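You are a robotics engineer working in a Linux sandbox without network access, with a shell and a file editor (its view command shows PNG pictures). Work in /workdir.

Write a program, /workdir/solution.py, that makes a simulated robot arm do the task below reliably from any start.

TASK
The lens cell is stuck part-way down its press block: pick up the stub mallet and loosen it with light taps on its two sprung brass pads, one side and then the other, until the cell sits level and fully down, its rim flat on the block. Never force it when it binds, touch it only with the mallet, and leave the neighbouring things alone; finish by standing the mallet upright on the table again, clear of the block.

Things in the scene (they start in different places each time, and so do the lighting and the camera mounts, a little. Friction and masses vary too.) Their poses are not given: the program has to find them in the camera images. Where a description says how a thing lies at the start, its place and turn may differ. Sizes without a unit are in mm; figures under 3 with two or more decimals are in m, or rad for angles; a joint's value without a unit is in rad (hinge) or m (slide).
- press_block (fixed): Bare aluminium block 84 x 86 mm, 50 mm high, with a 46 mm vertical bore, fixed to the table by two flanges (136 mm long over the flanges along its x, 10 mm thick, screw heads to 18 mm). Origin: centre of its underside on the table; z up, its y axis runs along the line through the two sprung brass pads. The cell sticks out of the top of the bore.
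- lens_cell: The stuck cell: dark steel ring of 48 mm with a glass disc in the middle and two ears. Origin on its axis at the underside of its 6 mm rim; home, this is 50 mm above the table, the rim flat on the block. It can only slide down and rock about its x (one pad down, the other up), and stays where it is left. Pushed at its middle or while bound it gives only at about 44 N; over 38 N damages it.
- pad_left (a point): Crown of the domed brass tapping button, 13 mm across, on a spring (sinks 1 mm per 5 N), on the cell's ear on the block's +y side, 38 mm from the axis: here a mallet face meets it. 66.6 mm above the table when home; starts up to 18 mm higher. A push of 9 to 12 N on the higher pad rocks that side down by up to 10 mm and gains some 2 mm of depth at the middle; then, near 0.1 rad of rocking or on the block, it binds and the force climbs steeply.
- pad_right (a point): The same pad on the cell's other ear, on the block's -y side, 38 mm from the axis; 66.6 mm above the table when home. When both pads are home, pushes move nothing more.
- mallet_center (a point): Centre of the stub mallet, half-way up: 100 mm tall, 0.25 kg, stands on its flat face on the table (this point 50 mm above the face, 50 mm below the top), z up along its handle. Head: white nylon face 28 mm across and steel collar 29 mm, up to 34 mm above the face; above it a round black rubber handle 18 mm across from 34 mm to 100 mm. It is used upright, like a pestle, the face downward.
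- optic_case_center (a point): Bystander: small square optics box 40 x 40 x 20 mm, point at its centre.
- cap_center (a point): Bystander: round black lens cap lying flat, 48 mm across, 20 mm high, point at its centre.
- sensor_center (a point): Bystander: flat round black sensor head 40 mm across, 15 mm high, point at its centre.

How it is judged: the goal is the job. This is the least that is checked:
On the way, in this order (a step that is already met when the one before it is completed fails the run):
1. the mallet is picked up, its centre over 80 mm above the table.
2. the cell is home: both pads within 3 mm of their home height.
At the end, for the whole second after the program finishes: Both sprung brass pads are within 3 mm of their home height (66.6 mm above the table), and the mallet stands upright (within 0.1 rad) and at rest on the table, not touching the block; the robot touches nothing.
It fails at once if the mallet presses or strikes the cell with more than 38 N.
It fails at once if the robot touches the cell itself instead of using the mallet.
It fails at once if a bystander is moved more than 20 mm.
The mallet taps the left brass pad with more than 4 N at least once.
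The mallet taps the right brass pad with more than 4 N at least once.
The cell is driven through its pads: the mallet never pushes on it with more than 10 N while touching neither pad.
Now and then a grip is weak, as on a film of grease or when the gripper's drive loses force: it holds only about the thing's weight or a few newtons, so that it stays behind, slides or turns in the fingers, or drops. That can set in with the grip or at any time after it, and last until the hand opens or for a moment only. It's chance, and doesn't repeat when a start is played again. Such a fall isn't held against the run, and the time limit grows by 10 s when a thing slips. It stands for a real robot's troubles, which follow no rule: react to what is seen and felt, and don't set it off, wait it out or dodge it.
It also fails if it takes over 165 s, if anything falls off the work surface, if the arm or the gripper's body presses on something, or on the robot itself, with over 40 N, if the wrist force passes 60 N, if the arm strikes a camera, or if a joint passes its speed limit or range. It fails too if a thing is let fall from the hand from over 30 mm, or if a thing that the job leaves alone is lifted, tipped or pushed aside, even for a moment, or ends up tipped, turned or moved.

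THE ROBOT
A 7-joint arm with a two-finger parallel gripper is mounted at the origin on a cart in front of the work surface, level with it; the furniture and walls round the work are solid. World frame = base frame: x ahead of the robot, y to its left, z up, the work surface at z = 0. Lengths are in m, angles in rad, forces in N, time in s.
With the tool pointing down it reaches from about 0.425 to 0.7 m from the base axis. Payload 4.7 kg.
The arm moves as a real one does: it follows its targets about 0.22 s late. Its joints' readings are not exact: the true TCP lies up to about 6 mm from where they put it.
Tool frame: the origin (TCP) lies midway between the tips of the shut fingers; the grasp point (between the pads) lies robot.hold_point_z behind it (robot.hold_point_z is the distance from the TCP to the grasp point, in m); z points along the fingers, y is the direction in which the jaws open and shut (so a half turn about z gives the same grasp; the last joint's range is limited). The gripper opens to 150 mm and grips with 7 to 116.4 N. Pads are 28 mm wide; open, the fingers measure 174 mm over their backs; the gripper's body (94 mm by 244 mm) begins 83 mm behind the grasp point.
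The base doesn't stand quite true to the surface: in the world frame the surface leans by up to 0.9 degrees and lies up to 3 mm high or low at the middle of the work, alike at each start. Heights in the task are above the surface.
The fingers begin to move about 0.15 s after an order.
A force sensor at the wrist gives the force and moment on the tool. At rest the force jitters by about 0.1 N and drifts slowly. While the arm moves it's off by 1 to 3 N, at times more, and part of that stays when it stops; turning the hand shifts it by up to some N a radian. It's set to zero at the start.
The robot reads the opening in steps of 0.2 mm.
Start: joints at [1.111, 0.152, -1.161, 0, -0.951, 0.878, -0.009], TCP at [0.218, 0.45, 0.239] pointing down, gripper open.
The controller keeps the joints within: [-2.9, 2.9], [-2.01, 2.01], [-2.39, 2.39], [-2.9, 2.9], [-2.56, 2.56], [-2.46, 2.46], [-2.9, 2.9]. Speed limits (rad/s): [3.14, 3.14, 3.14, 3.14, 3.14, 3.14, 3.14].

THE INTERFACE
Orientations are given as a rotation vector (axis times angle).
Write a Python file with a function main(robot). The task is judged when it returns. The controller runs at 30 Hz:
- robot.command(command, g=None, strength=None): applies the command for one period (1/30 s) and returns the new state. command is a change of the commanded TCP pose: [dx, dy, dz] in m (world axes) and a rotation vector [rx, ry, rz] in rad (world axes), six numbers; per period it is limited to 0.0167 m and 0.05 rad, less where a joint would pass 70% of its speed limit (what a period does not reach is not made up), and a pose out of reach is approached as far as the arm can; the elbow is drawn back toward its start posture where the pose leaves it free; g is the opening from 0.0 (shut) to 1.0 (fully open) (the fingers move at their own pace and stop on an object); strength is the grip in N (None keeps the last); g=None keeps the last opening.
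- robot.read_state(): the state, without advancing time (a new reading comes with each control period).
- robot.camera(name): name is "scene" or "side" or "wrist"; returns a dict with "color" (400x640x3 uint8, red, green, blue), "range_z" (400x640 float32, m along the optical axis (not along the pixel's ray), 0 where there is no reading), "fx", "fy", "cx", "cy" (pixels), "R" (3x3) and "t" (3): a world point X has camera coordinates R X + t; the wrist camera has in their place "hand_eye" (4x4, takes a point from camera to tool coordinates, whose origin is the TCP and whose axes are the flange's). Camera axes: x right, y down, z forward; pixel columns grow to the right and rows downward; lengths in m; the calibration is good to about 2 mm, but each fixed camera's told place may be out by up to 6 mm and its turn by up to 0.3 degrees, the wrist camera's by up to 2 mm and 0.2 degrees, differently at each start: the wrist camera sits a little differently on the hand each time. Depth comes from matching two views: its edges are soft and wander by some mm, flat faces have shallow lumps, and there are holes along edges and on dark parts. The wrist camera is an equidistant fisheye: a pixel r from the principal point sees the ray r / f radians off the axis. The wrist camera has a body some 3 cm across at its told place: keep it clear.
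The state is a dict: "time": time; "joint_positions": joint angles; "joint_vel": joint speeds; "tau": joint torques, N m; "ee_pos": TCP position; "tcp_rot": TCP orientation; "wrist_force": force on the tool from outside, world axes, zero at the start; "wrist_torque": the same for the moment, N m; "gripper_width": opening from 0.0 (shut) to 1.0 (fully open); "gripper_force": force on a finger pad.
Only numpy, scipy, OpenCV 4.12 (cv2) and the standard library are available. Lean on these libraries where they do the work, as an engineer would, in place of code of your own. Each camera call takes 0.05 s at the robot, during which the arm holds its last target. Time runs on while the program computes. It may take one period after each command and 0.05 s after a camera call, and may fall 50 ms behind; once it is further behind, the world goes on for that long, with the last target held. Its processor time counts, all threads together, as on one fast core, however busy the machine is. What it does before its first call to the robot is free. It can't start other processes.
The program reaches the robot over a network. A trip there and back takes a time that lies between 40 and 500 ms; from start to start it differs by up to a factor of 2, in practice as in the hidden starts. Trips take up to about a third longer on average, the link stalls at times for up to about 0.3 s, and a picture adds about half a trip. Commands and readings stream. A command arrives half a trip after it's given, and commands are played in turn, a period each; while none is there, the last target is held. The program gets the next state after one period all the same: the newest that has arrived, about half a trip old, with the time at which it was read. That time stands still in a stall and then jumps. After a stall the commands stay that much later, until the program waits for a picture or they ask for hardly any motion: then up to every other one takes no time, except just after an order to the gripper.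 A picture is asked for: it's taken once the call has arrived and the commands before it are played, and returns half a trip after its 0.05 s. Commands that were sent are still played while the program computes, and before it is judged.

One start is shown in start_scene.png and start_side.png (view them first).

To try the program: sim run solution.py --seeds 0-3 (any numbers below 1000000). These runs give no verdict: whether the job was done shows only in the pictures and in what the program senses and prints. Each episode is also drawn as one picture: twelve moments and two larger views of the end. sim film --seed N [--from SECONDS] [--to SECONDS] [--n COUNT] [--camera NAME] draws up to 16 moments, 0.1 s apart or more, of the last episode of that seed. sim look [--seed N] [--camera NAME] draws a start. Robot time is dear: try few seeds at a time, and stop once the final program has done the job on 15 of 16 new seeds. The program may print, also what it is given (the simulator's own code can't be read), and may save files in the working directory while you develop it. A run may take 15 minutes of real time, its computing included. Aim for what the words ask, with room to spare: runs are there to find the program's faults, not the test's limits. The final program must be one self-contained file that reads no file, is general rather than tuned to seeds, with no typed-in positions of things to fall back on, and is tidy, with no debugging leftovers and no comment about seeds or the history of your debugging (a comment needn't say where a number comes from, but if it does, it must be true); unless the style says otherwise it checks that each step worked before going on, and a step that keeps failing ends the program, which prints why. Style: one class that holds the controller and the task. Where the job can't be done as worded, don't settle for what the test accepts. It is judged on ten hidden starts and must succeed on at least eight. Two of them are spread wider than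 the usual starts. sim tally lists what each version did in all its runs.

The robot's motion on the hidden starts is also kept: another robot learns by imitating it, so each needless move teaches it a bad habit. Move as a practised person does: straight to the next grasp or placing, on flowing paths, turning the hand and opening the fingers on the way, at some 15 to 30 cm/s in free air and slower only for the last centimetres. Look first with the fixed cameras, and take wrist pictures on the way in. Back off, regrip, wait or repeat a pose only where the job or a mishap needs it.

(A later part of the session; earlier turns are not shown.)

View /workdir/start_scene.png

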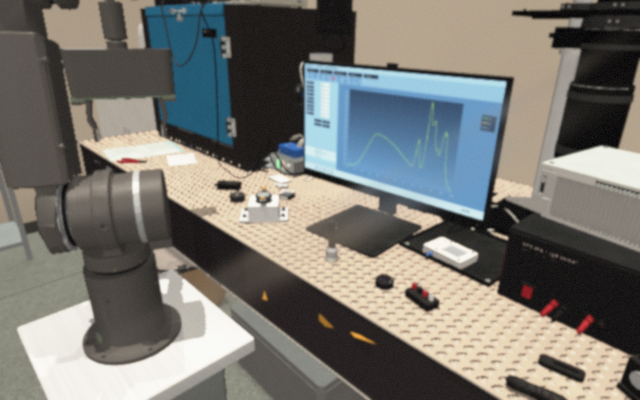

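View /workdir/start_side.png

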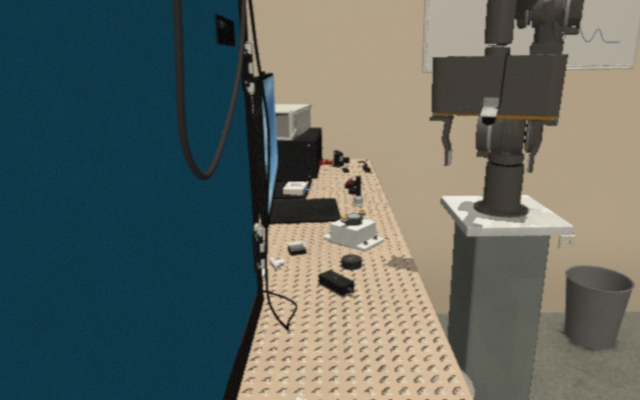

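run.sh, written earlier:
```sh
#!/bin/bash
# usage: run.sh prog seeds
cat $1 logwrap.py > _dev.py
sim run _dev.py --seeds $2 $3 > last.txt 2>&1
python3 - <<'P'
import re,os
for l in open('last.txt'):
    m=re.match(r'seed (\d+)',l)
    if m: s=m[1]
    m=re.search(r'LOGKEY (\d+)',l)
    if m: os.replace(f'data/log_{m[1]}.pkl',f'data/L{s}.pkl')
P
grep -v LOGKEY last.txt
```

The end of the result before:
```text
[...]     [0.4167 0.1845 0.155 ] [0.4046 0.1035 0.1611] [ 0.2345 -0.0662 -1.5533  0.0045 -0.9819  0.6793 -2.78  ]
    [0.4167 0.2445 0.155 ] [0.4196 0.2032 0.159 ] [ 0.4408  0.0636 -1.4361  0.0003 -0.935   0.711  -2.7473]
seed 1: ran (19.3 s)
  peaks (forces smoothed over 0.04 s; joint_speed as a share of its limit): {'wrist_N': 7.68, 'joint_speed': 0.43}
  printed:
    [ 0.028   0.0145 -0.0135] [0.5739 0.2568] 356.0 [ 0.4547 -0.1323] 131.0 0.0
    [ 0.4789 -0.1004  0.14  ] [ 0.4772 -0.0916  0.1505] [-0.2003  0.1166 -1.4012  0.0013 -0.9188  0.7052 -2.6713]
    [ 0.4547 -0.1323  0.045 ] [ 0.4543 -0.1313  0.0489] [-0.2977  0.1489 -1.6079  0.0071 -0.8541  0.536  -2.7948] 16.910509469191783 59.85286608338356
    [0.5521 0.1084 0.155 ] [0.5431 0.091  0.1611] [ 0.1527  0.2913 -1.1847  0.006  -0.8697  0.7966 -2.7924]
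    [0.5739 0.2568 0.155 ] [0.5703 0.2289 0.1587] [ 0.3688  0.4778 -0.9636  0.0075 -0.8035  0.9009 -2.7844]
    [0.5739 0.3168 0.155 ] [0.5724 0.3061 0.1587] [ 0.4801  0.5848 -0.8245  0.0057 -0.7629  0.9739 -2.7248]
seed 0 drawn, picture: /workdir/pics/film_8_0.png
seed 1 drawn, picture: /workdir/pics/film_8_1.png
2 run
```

```bash
cd /workdir; cat > pl.py <<'E'
import numpy as np, pickle, cv2
np.set_printoptions(precision=4,suppress=True,linewidth=200)
def load(s):
    d=pickle.load(open(f'data/L{s}.pkl','rb')); st=d['st']
    return {k:np.array([x[k] for x in st]) for k in st[0] if k!='g'},d['pics']
COL=[(200,0,0),(0,150,0),(0,0,220),(0,0,0),(200,0,200),(0,160,200)]
def plot(series,title='',W=1800,H=300,yl=None):
    im=np.full((H,W,3),255,'u1'); X=np.concatenate([s[0] for s in series]);Y=np.concatenate([s[1] for s in series])
    x0,x1=X.min(),X.max();y0,y1=yl or (Y.min(),Y.max()+1e-9)
    fx=lambda x:60+(x-x0)/(x1-x0)*(W-70); fy=lambda y:H-20-(y-y0)/(y1-y0)*(H-35)
    def ticks(a,b,n):
        s=10**np.floor(np.log10((b-a)/n)); s*=next(k for k in(1,2,5,10) if (b-a)/s/k<=n); return np.arange(np.ceil(a/s)*s,b,s)
    for x in ticks(x0,x1,W/70): cv2.line(im,(int(fx(x)),0),(int(fx(x)),H-20),(225,)*3);cv2.putText(im,'%g'%round(x,5),(int(fx(x))-10,H-5),0,.4,(0,0,0))
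    for y in ticks(y0,y1,H/28): cv2.line(im,(60,int(fy(y))),(W,int(fy(y))),(225,)*3);cv2.putText(im,'%g'%round(y,5),(3,int(fy(y))+4),0,.4,(0,0,0))
    for i,(x,y) in enumerate(series): cv2.polylines(im,[np.c_[fx(x),fy(y)].astype('i4')],False,COL[i%6],1,cv2.LINE_AA)
    cv2.putText(im,title,(70,14),0,.5,(0,0,0)); return im
E
cat > a1.py <<'E'
from pl import *
o=[];ims=[]
for s in (0,1):
    S,P=load(s); n=np.arange(len(S['time']))
    cmd=S['cum']+S['ee_pos'][0]
    o.append(plot([(n,cmd[:,1]),(n,S['ee_pos'][:,1]),(n,cmd[:,2]),(n,S['ee_pos'][:,2])],'y z',H=250))
    o.append(plot([(n,S['time']-n/30)],'time',H=150))
    o.append(plot([(n,S['wrist_force'][:,j]) for j in range(3)],'F',H=200))
    for nm,c,st,k in P: print(nm,k,S['time'][max(k-1,0)],st['time'],st['ee_pos'],st['ee_pos']-cmd[max(k-1,0)],st['tcp_rot'],st['wrist_force'],st['wrist_torque'])
    w=[c['color'][...,::-1] for nm,c,st,k in P if nm=='wrist']
    ims+= [np.hstack(w[:3]),np.hstack(w[3:])]
cv2.imwrite('a.png',np.vstack(o));cv2.imwrite('b.png',np.vstack(ims))
E
python3 a1.py
```

View /workdir/a.png

View /workdir/b.png

View /workdir/pics/film_8_1.png

```text
scene 0 0.6417 0.6083 [0.2183 0.4493 0.2347] [-0.0001  0.0001  0.    ] [ 1.6588 -2.6584 -0.0001] [ 0.0337 -0.1202  0.1619] [ 0.0003 -0.0007 -0.0059]
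wrist 95 3.8 4.65 [0.4367 0.0133 0.144 ] [-0.0004  0.0007  0.0039] [-3.0674  0.6518  0.0094] [-3.8544 -2.4465 -0.2341] [-0.0948  0.1272  0.0055]
wrist 140 6.2583 7.1083 [ 0.4205 -0.023   0.0493] [-0.0003  0.0009  0.0041] [-3.0672  0.6519  0.0088] [-4.4876 -2.3426 -0.0483] [-0.0935  0.1273  0.0238]
wrist 176 8.2583 9.1667 [ 0.4205 -0.0231  0.0487] [-0.0003  0.0008  0.0036] [-3.0678  0.6517  0.0095] [-4.2327 -1.3608  2.2557] [0.2997 0.0969 0.023 ]
scene 176 8.2583 10.125 [ 0.4204 -0.0234  0.0487] [-0.0003  0.0006  0.0035] [-3.0676  0.652   0.0094] [-4.1283 -0.8195  4.2292] [0.3989 0.078  0.0226]
wrist 212 11.4917 12.4417 [0.3939 0.0378 0.1589] [-0.0004  0.0015  0.0037] [-3.1059  0.4228  0.0103] [-4.163  -2.9548 -3.0269] [-0.1369  0.1164  0.0244]
wrist 249 13.5417 14.5583 [0.4162 0.1848 0.1589] [-0.0005  0.0002  0.0038] [-3.137  -0.0846  0.0116] [-4.2108 -4.3092 -2.6556] [-0.1148  0.131   0.034 ]
side 249 13.5417 15.4 [0.4161 0.1854 0.1589] [-0.0007  0.0008  0.0038] [-3.1364 -0.0862  0.0118] [-4.1987 -4.4503 -2.8556] [-0.155   0.1141  0.0303]
wrist 282 16.4917 17.35 [0.4156 0.2463 0.159 ] [-0.0011  0.0017  0.0038] [-3.1356 -0.0884  0.012 ] [-3.8347 -4.3555 -2.9831] [-0.1475  0.1079  0.0263]
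scene 282 16.4917 18.175 [0.4162 0.2454 0.1589] [-0.0005  0.0008  0.0038] [-3.136  -0.0855  0.0118] [-3.8997 -4.1058 -3.0968] [-0.1374  0.117   0.0359]
scene 0 0.5167 0.4833 [0.2183 0.4493 0.2347] [-0.0001  0.0001  0.    ] [ 1.6588 -2.6584 -0.0001] [ 0.0568  0.0938 -0.0217] [ 0.0068 -0.0085 -0.003 ]
wrist 110 4.15 4.9083 [ 0.4785 -0.0984  0.1439] [-0.0004  0.0019  0.0037] [-2.975   0.9899  0.0089] [0.5578 2.8732 0.1323] [-0.0002 -0.0259  0.0401]
wrist 155 6.3083 7.0833 [ 0.4545 -0.1311  0.0493] [-0.0002  0.001   0.0041] [-2.9728  0.9938  0.0077] [1.0744 3.0387 0.5014] [ 0.0112 -0.0116  0.0373]
wrist 191 8.275 9.0917 [ 0.4542 -0.1314  0.0489] [-0.0005  0.0008  0.0037] [-2.9731  0.9946  0.0085] [ 1.1546  3.3641 -0.4978] [ 0.129  -0.1145  0.0427]
scene 191 8.275 9.8 [ 0.4543 -0.1314  0.0489] [-0.0005  0.0008  0.0037] [-2.9731  0.9947  0.0085] [ 1.0668  3.3381 -0.367 ] [ 0.1234 -0.1071  0.0423]
wrist 252 11.8083 12.5583 [0.5517 0.1087 0.159 ] [-0.0005  0.0001  0.0038] [-3.1263  0.2644  0.0104] [ 0.2207  3.653  -2.2533] [ 0.021  -0.039   0.0577]
wrist 289 13.7583 14.5417 [0.5731 0.2582 0.159 ] [-0.0008  0.0013  0.0038] [-3.1353 -0.0925  0.012 ] [-0.3413  4.2875 -2.5014] [ 0.0068 -0.0324  0.0666]
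side 289 13.7583 15.2583 [0.5733 0.258  0.1589] [-0.0006  0.001   0.0038] [-3.136  -0.0926  0.0115] [-0.2821  4.2524 -2.7571] [ 0.0303 -0.0313  0.0661]
wrist 322 16.3667 17.025 [0.5731 0.3181 0.159 ] [-0.0008  0.0011  0.0038] [-3.1364 -0.0934  0.0112] [-0.7968  4.0667 -2.4002] [ 0.0208 -0.0319  0.0642]
scene 322 16.3667 17.8 [0.5734 0.3176 0.1589] [-0.0005  0.0007  0.0038] [-3.1364 -0.092   0.0112] [-0.7529  4.3617 -2.4796] [ 0.0258 -0.0258  0.057 ]
```

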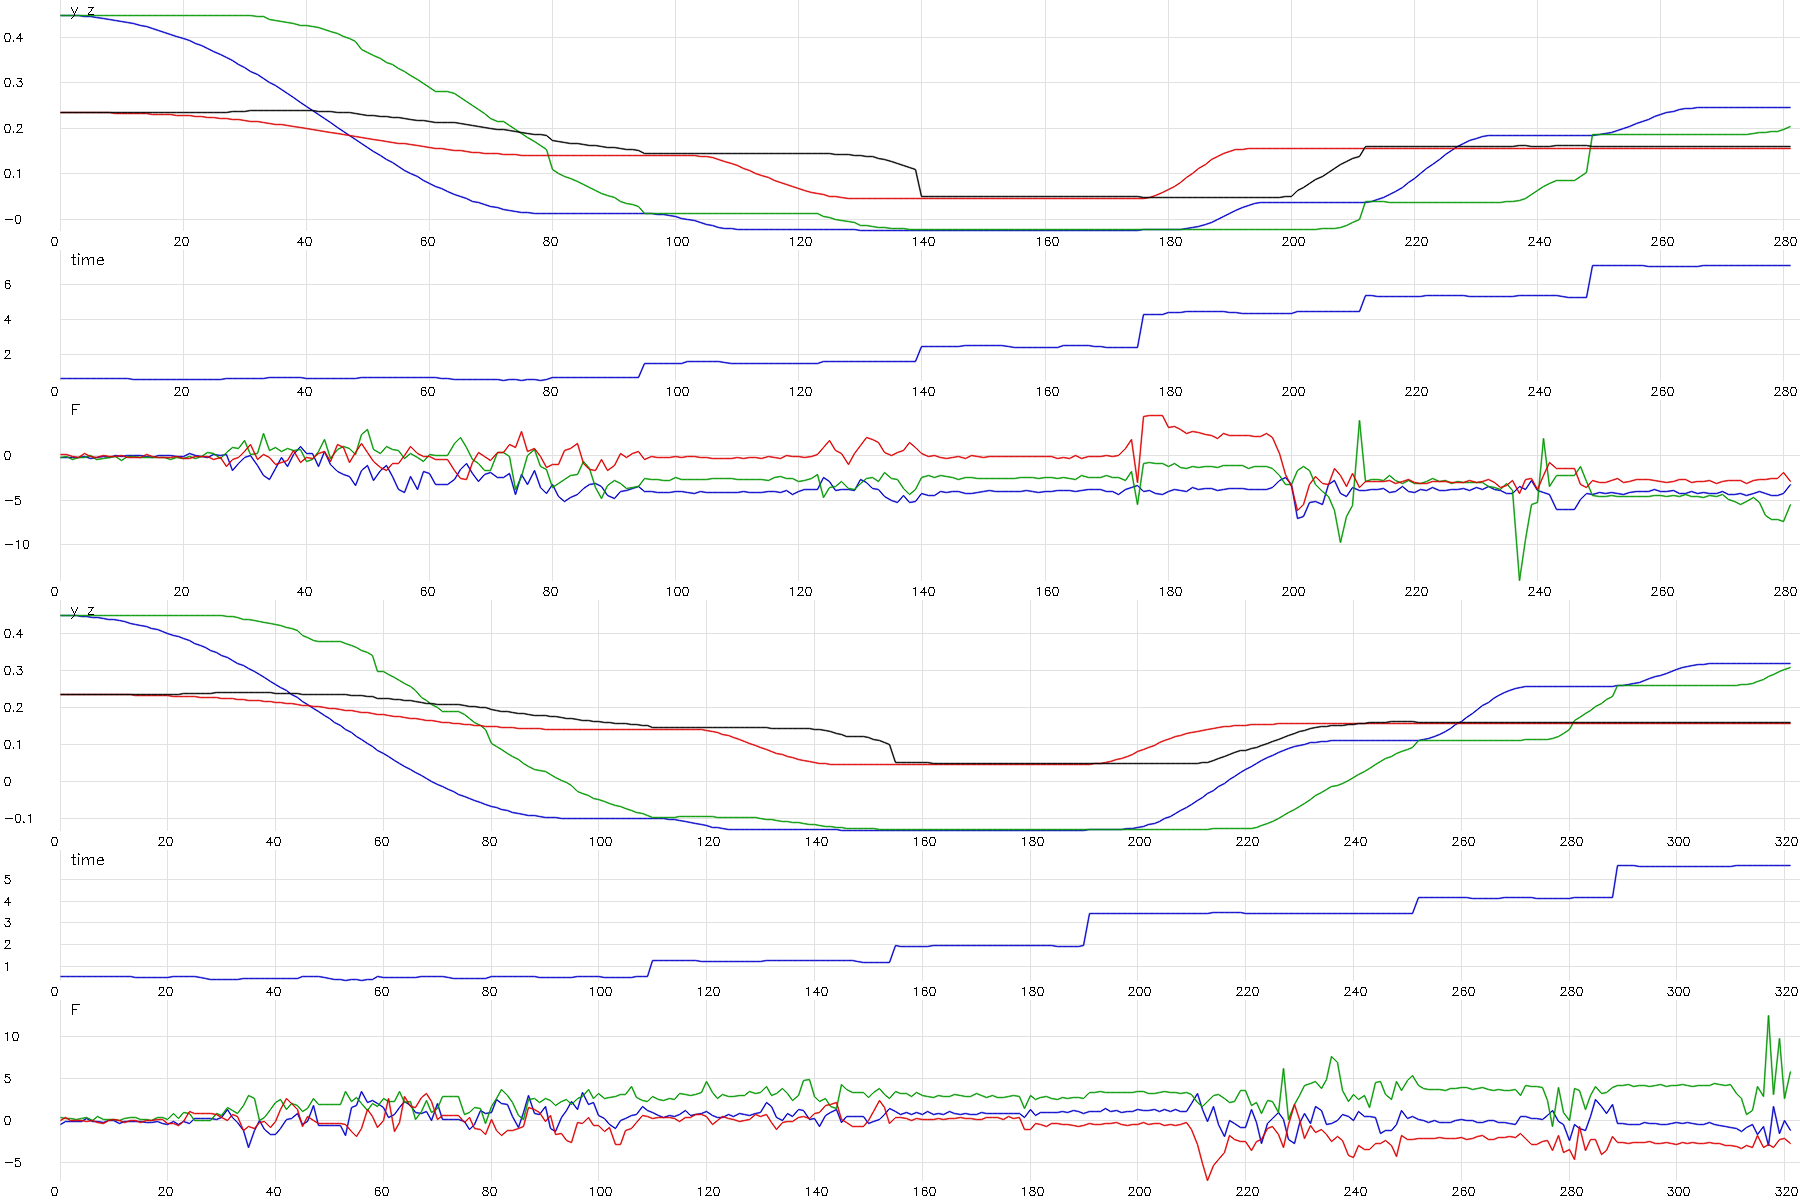

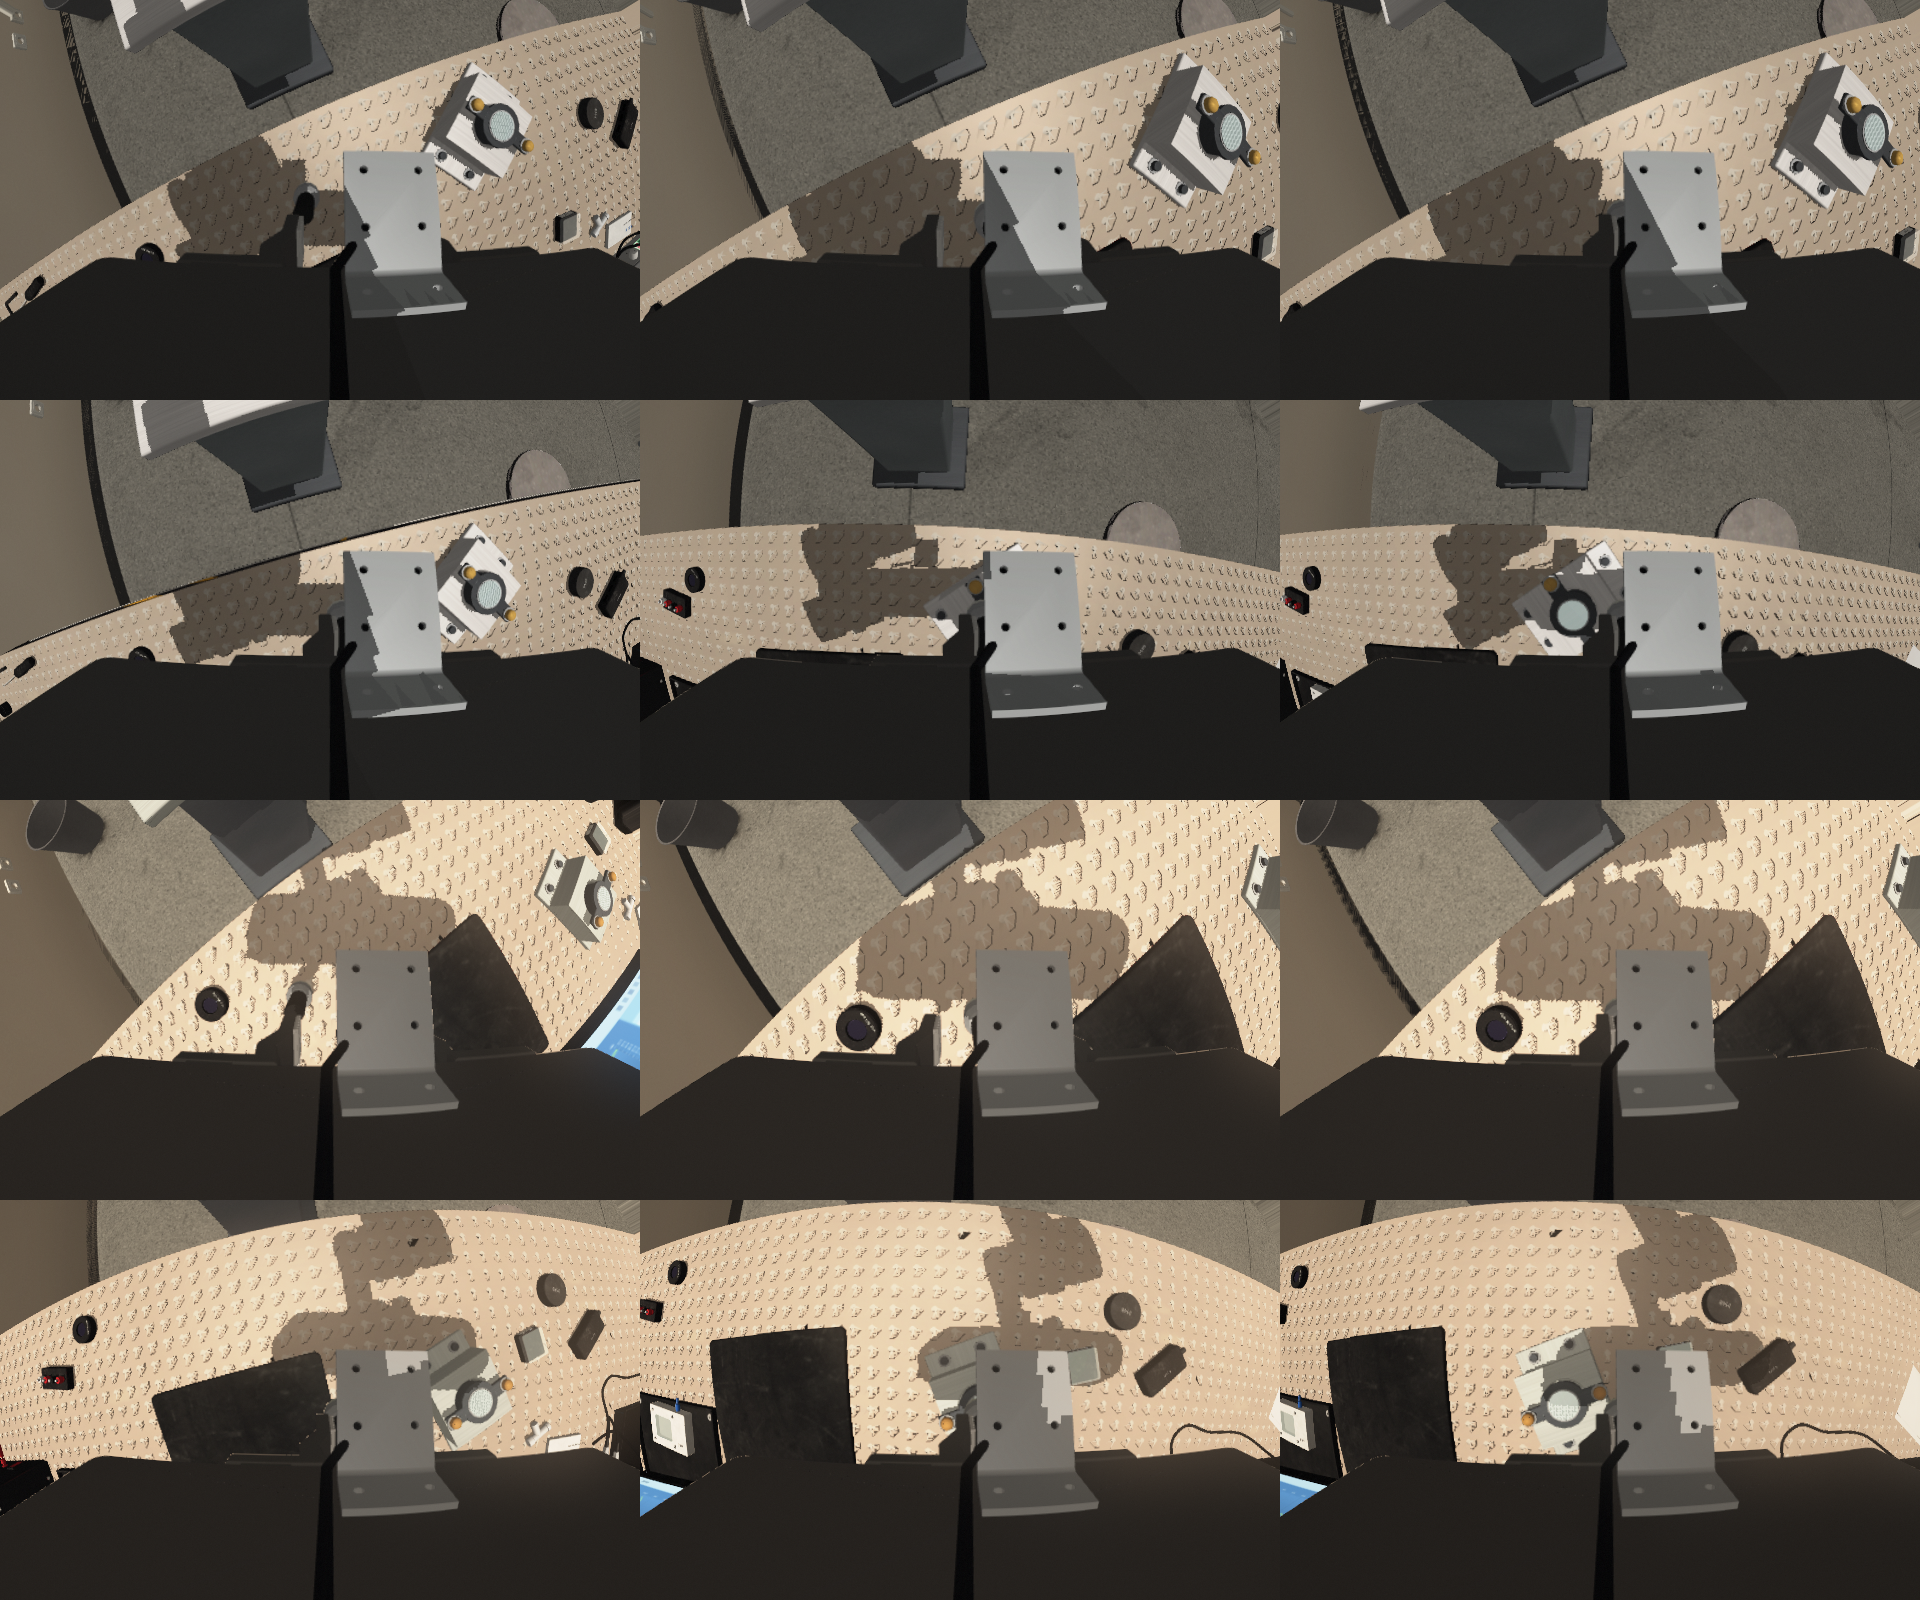

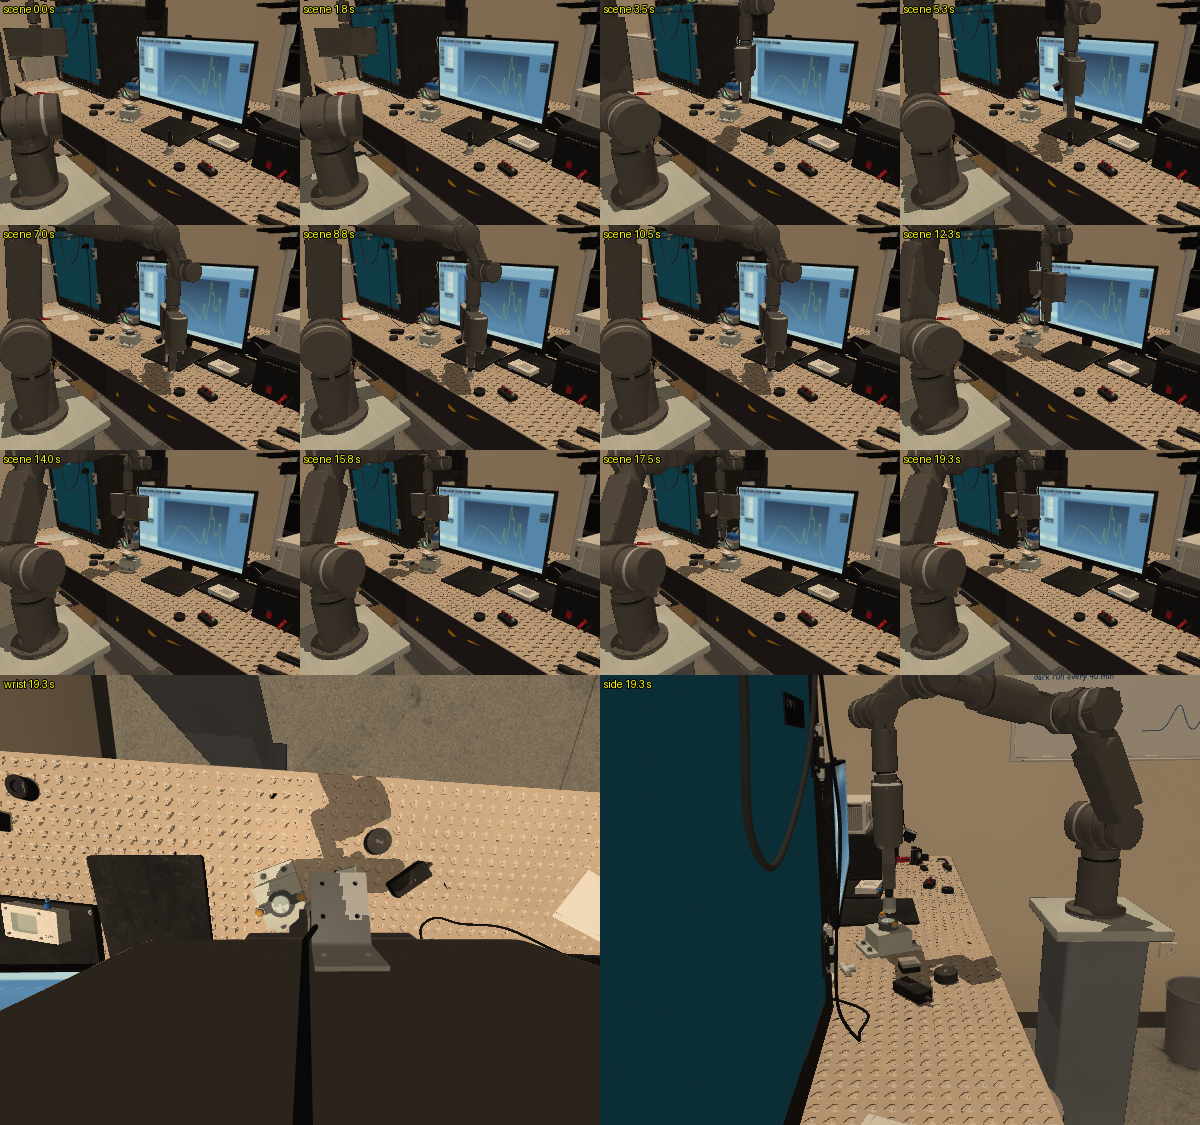

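```bash
cd /workdir; cat > a2.py <<'E'
from pl import *
from scipy.spatial.transform import Rotation as Rot
def wcloud(c,st):
    v,u=np.mgrid[:400,:640];x=(u-c['cx'])/c['fx'];y=(v-c['cy'])/c['fy'];r=np.hypot(x,y);k=np.tan(r)/r
    P=np.stack([x*k,y*k,np.ones_like(x)],-1)*c['range_z'][...,None]
    T=P@c['hand_eye'][:3,:3].T+c['hand_eye'][:3,3]
    return T@Rot.from_rotvec(st['tcp_rot']).as_matrix().T+st['ee_pos']
if __name__=='__main__':
  rows=[]
  for s,k,(u,v) in ((0,0,(305,205)),(1,0,(300,200)),(0,3,(485,195)),(1,3,(480,205)),(1,5,(285,205))):
    S,P=load(s); nm,c,st,_=[p for p in P if p[0]=='wrist'][k]
    W=wcloud(c,st); p=W[(c['range_z']>0)&(np.linalg.norm(W[...,:2]-st['ee_pos'][:2],axis=2)<.3)]; A=np.c_[p[:,:2],np.ones(len(p))]; pl=np.zeros(3)
    for tol in (.02,.008,.004,.002):
        m=abs(p[:,2]-A@pl)<tol; pl=np.linalg.lstsq(A[m],p[m,2],rcond=None)[0]
    print(pl,pl@[.5,.1,1],np.std((p[:,2]-A@pl)[m]))
    h=W[...,2]-W[...,:2]@pl[:2]-pl[2]
    cm=lambda x,a,b:cv2.applyColorMap(np.clip((x-a)/(b-a)*255,0,255).astype('u1'),cv2.COLORMAP_TURBO)*(c['range_z']>0)[...,None].astype('u1')
    hsv=cv2.cvtColor(c['color'],cv2.COLOR_RGB2HSV)
    rows.append(np.hstack([cv2.resize(im[v-40:v+40,u-50:u+50],None,fx=4,fy=4,interpolation=0) for im in (c['color'][...,::-1],cm(h,.04,.09) if k else cm(h,0,.11),cm(hsv[...,1].astype(float),0,255))]+[cv2.resize(cm(h,-.005,.005),(512,320))]))
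  cv2.imwrite('a.png',np.vstack(rows))
  S,P=load(1); print(np.c_[S['time'],S['gripper_width']*150,S['gripper_force']][155:195]);print(np.c_[S['time'],S['gripper_width']*150][15:70:4])
E
python3 a2.py
```

View /workdir/a.png

```text
[ 0.0076  0.0042 -0.0107] -0.0064307312830501825 0.0007717753861631605
[ 0.0338  0.0051 -0.0199] -0.002464125821611079 0.0010331583173128884
[ 0.0099  0.0035 -0.0105] -0.005185825396861271 0.0007925387584735972
[ 0.0191  0.0037 -0.0132] -0.003288997816593399 0.0007917268943280336
[ 0.0112  0.0052 -0.01  ] -0.0038597384189772857 0.0007859022571962119
[[ 7.1083 59.936   0.    ]
 [ 7.1167 59.936   0.    ]
 [ 7.15   59.936   0.    ]
 [ 7.1833 59.936   0.    ]
 [ 7.2167 59.936   0.    ]
 [ 7.25   59.936   0.    ]
 [ 7.2833 59.936   0.    ]
 [ 7.35   59.936   0.    ]
 [ 7.3833 59.936   0.    ]
 [ 7.4167 59.936   0.    ]
 [ 7.45   59.936   0.    ]
 [ 7.4833 59.936   0.    ]
 [ 7.5167 59.936   0.    ]
 [ 7.55   59.936   0.    ]
 [ 7.5833 59.936   0.    ]
 [ 7.6167 59.936   0.    ]
 [ 7.65   59.936   0.    ]
 [ 7.6833 59.0798  0.    ]
 [ 7.7167 55.2267  0.    ]
 [ 7.75   49.6612  0.    ]
 [ 7.7833 43.0255  0.    ]
 [ 7.8167 36.1756  0.    ]
 [ 7.85   29.1118  0.    ]
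 [ 7.8833 21.8338  0.    ]
 [ 7.9167 17.1246 59.9641]
 [ 7.95   16.9105 59.8531]
 [ 7.9833 16.9105 59.8525]
 [ 8.0167 16.9105 59.8529]
 [ 8.05   16.9105 59.8533]
 [ 8.075  16.9105 59.8526]
 [ 8.1    16.9105 59.8532]
 [ 8.1333 16.9105 59.8528]
 [ 8.1667 16.9105 59.8529]
 [ 8.2    16.9105 59.8528]
 [ 8.2333 16.9105 59.8531]
 [ 8.275  16.9105 59.8529]
 [ 9.8    16.9105 59.8536]
 [ 9.825  16.9105 59.8534]
 [ 9.8583 16.9105 59.8533]
 [ 9.8917 16.9105 59.8533]]
[[  0.975  150.054 ]
 [  1.1083 150.054 ]
 [  1.2833 120.7282]
 [  1.3417 108.0988]
 [  1.4417  86.265 ]
 [  1.625   61.0063]
 [  1.7417  60.15  ]
 [  1.875   59.936 ]
 [  2.0833  59.936 ]
 [  2.1083  59.936 ]
 [  2.2     59.936 ]
 [  2.4833  59.936 ]
 [  2.5833  59.936 ]
 [  2.75    59.936 ]]
```

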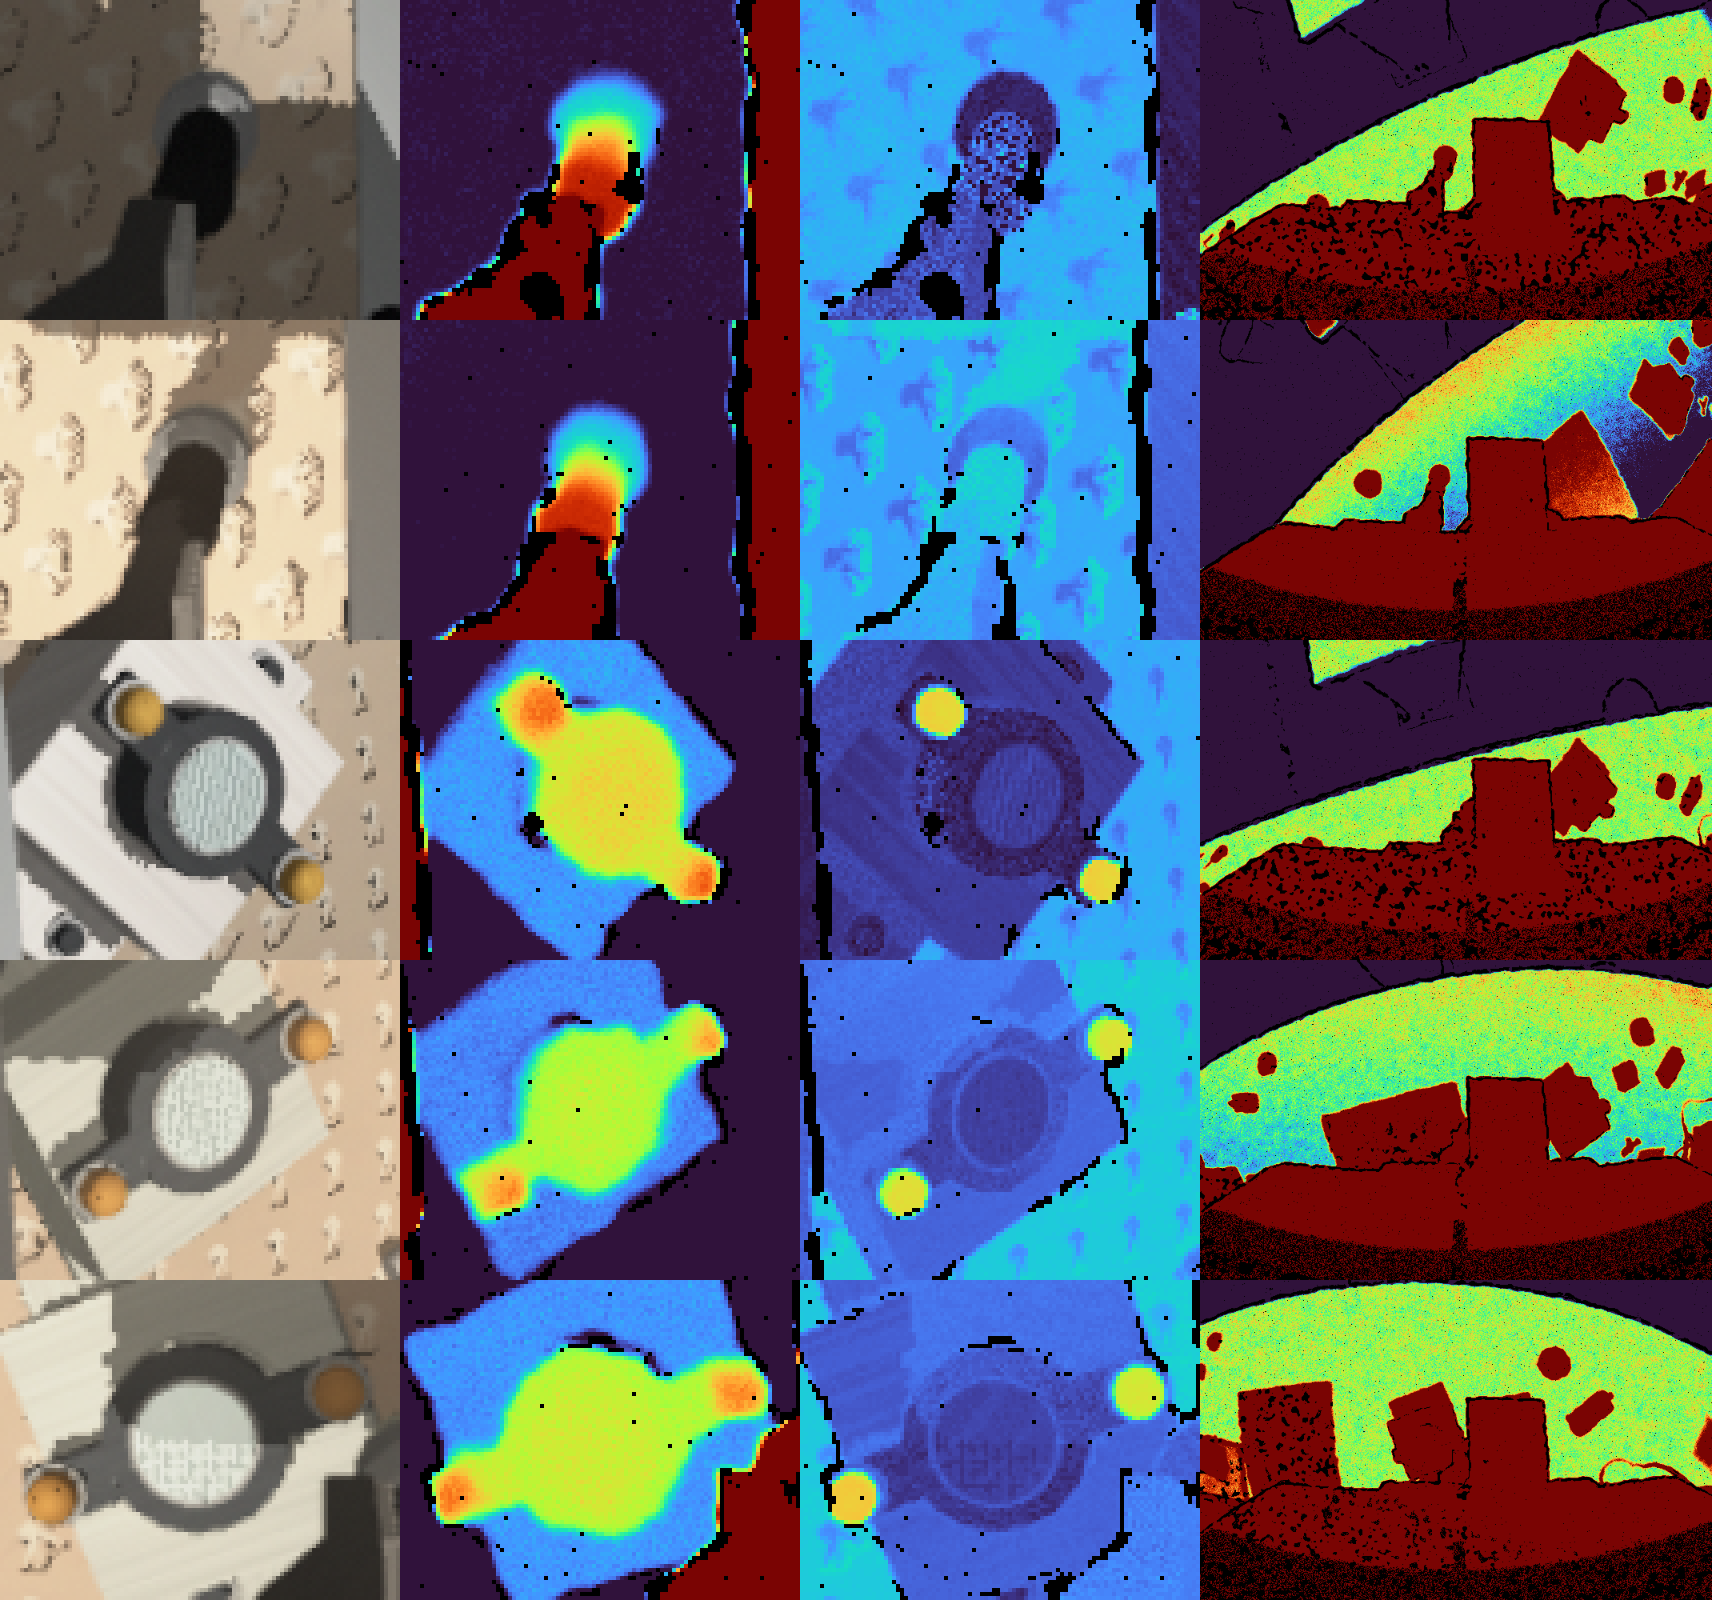

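```bash
cd /workdir; python3 - <<'E'
s=open('probe1.py').read()
s=s[:s.index('def main')]+'''
def wview(robot):
    c=robot.camera('wrist'); st=robot.read_state()
    v,u=np.mgrid[:400,:640];x=(u-c['cx'])/c['fx'];y=(v-c['cy'])/c['fy'];r=np.hypot(x,y);k=np.tan(r)/r
    Rt=Rot.from_rotvec(st['tcp_rot']).as_matrix()
    rays=np.stack([x*k,y*k,np.ones_like(x)],-1)@(Rt@c['hand_eye'][:3,:3]).T; o=st['ee_pos']+Rt@c['hand_eye'][:3,3]
    z=np.where(c['range_z']>0,c['range_z'],np.nan)
    return c,o,rays,o+rays*z[...,None]
def plane(p):
    rng=np.random.default_rng(0); p=p[rng.choice(len(p),1500)]; A=np.c_[p[:,:2],np.ones(len(p))]
    i=rng.integers(0,len(p),(80,3)); pls=(np.linalg.pinv(A[i])@p[i,2][...,None])[...,0]
    m=abs(pls@A.T-p[:,2])<.0015; m=m[m.sum(1).argmax()]
    return np.linalg.lstsq(A[m],p[m,2],rcond=None)[0]
def pads(robot,b):
    c,o,rays,W=wview(robot); d=np.linalg.norm(W[...,:2]-b,axis=2)
    pl=plane(W[(d<.25)&(abs(W[...,2])<.02)]); h=W[...,2]-W[...,:2]@pl[:2]-pl[2]
    hsv=cv2.cvtColor(c['color'],cv2.COLOR_RGB2HSV)
    Q=o+rays*((.07-o[2])/rays[...,2:]); m=(np.linalg.norm(Q[...,:2]-b,axis=2)<.075)&(hsv[...,1]>120)&(hsv[...,2]>50)
    n,lab,stt,ce=cv2.connectedComponentsWithStats(m.astype('u1')); i=1+np.argsort(-stt[1:,4])[:2]
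    r=np.array([rays[lab==j].mean(0) for j in i]); z=.07
    for _ in range(3):
        P=o+r*((z-o[2])/r[:,2:]); d=np.linalg.norm(W[...,:2]-P.mean(0)[:2],axis=2); top=plane(W[(d<.018)&(h>.05)]); z=(P[:,:2]@top[:2]+top[2]+.0041)[:,None]
    P[:,2]+=.0065
    print('pads',P,np.linalg.norm(P[0]-P[1]),'h',P[:,2]-P[:,:2]@pl[:2]-pl[2],'block',np.median(h[(d>.03)&(d<.04)&(abs(h-.05)<.004)]),pl)
    return P
def main(robot):
    c=C(robot); pl,b,m=coarse(robot.camera('scene'))
    R=down(yaw_at(m)); M=np.r_[m,0]
    v=M+R.apply([0,-.028,0])+[0,0,.125]
    mid=(c.p+v)/2; mid[:2]*=.53/np.linalg.norm(mid[:2]); mid[2]=.22
    c.move([mid,v],R,g=.6); c.hold(.5); _,o,rays,W=wview(robot); st=robot.read_state(); c.p=st['ee_pos'].copy(); c.R=Rot.from_rotvec(st['tcp_rot'])
    d=np.linalg.norm(W[...,:2]-m,axis=2); pl=plane(W[(d<.25)&(abs(W[...,2])<.02)]); h=W[...,2]-W[...,:2]@pl[:2]-pl[2]
    k=(d<.03)&(h>.093)&(h<.106); m=W[k,:2].mean(0); print(m,k.sum(),np.median(h[k]),pl); M=np.r_[m,pl@[*m,1]]
    c.move([M+[0,0,.125],M+[0,0,.11],M+[0,0,.04]],R,v=.1,g=.35); c.hold(.2)
    c.hold(.7,g=0,f=60)
    B=np.r_[b,0]; v=B+down(yaw_at(b)-.2).apply([0.0,.16,0])+[0,0,.14]
    c.move([M+[0,0,.155],v],down(yaw_at(v))); c.hold(.5); P=pads(robot,b)
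    R=down(yaw_at(b)-.05); top=P[:,2].max()+.04
    for i in range(7):
        p=P[i%2]
        c.move([np.r_[c.p[:2],top+.015],np.r_[p[:2],top+.015],np.r_[p[:2],top+.005]],R,v=.08); c.hold(1.2); f0=c.s['wrist_force'][2]
        while c.s['wrist_force'][2]-f0<16 and c.p[2]>.09: c.step(c.p-[0,0,.003*DT])
        c.hold(.7); top=c.p[2]+.011
        c.move([c.p+[0,0,.016]])
    c.move([np.r_[c.p[:2],.14],v],down(yaw_at(v))); c.hold(.5); P=pads(robot,b); robot.camera('scene'); robot.camera('side')
'''
open('probe2.py','w').write(s)
E
./run.sh probe2.py 2
cat > a3.py <<'E'
from pl import *
import sys
S,P=load(sys.argv[1]); a,b=float(sys.argv[2]),float(sys.argv[3]); t=S['time']; m=(t>a)&(t<b)
nm,c,st,k=P[1]; cmd=S['cum']-S['cum'][k-1]+st['ee_pos']
o=[plot([(t[m],cmd[m,2]*1e3),(t[m],S['ee_pos'][m,2]*1e3)],'z',H=350),plot([(t[m],S['wrist_force'][m,j]) for j in range(3)],'F',H=350),plot([(t[m],S['wrist_torque'][m,j]) for j in range(3)],'T',H=150),plot([(t[m],S['gripper_width'][m]*150)],'w',H=100,yl=(15,20)),plot([(t[m],S['gripper_force'][m])],'gf',H=100),
plot([(S['ee_pos'][m,2]*1e3,S['wrist_force'][m,2])],'F(z)',H=400)]
cv2.imwrite('a.png',np.vstack(o))
E
python3 a3.py 2 12 200
```

View /workdir/a.png

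```text
seed 2: ran (81.89 s, 0.26 s of it while the program computed)
  peaks (forces smoothed over 0.04 s; joint_speed as a share of its limit): {'wrist_N': 21.69, 'joint_speed': 0.49}
  printed:
    [ 0.0257  0.0157 -0.0087] [0.4806 0.2574] 385.0 [0.4453 0.0094] 61.0 1.0
    [0.4504 0.0096] 186 0.09887181386249605 [ 0.009   0.0079 -0.0116]
    pads [[0.4795 0.2353 0.0742]
     [0.5168 0.3008 0.0765]] 0.0753852577838156 h [0.0782 0.0795] block 0.0498922148705531 [ 0.0114  0.0079 -0.0113]
    pads [[0.4781 0.2351 0.0627]
     [0.5157 0.3008 0.0651]] 0.07573704276120041 h [0.0673 0.0689] block 0.04984563463588158 [ 0.0086  0.0092 -0.0109]
seed 2 drawn, picture: /workdir/pics/film_9_2.png
1 run
```

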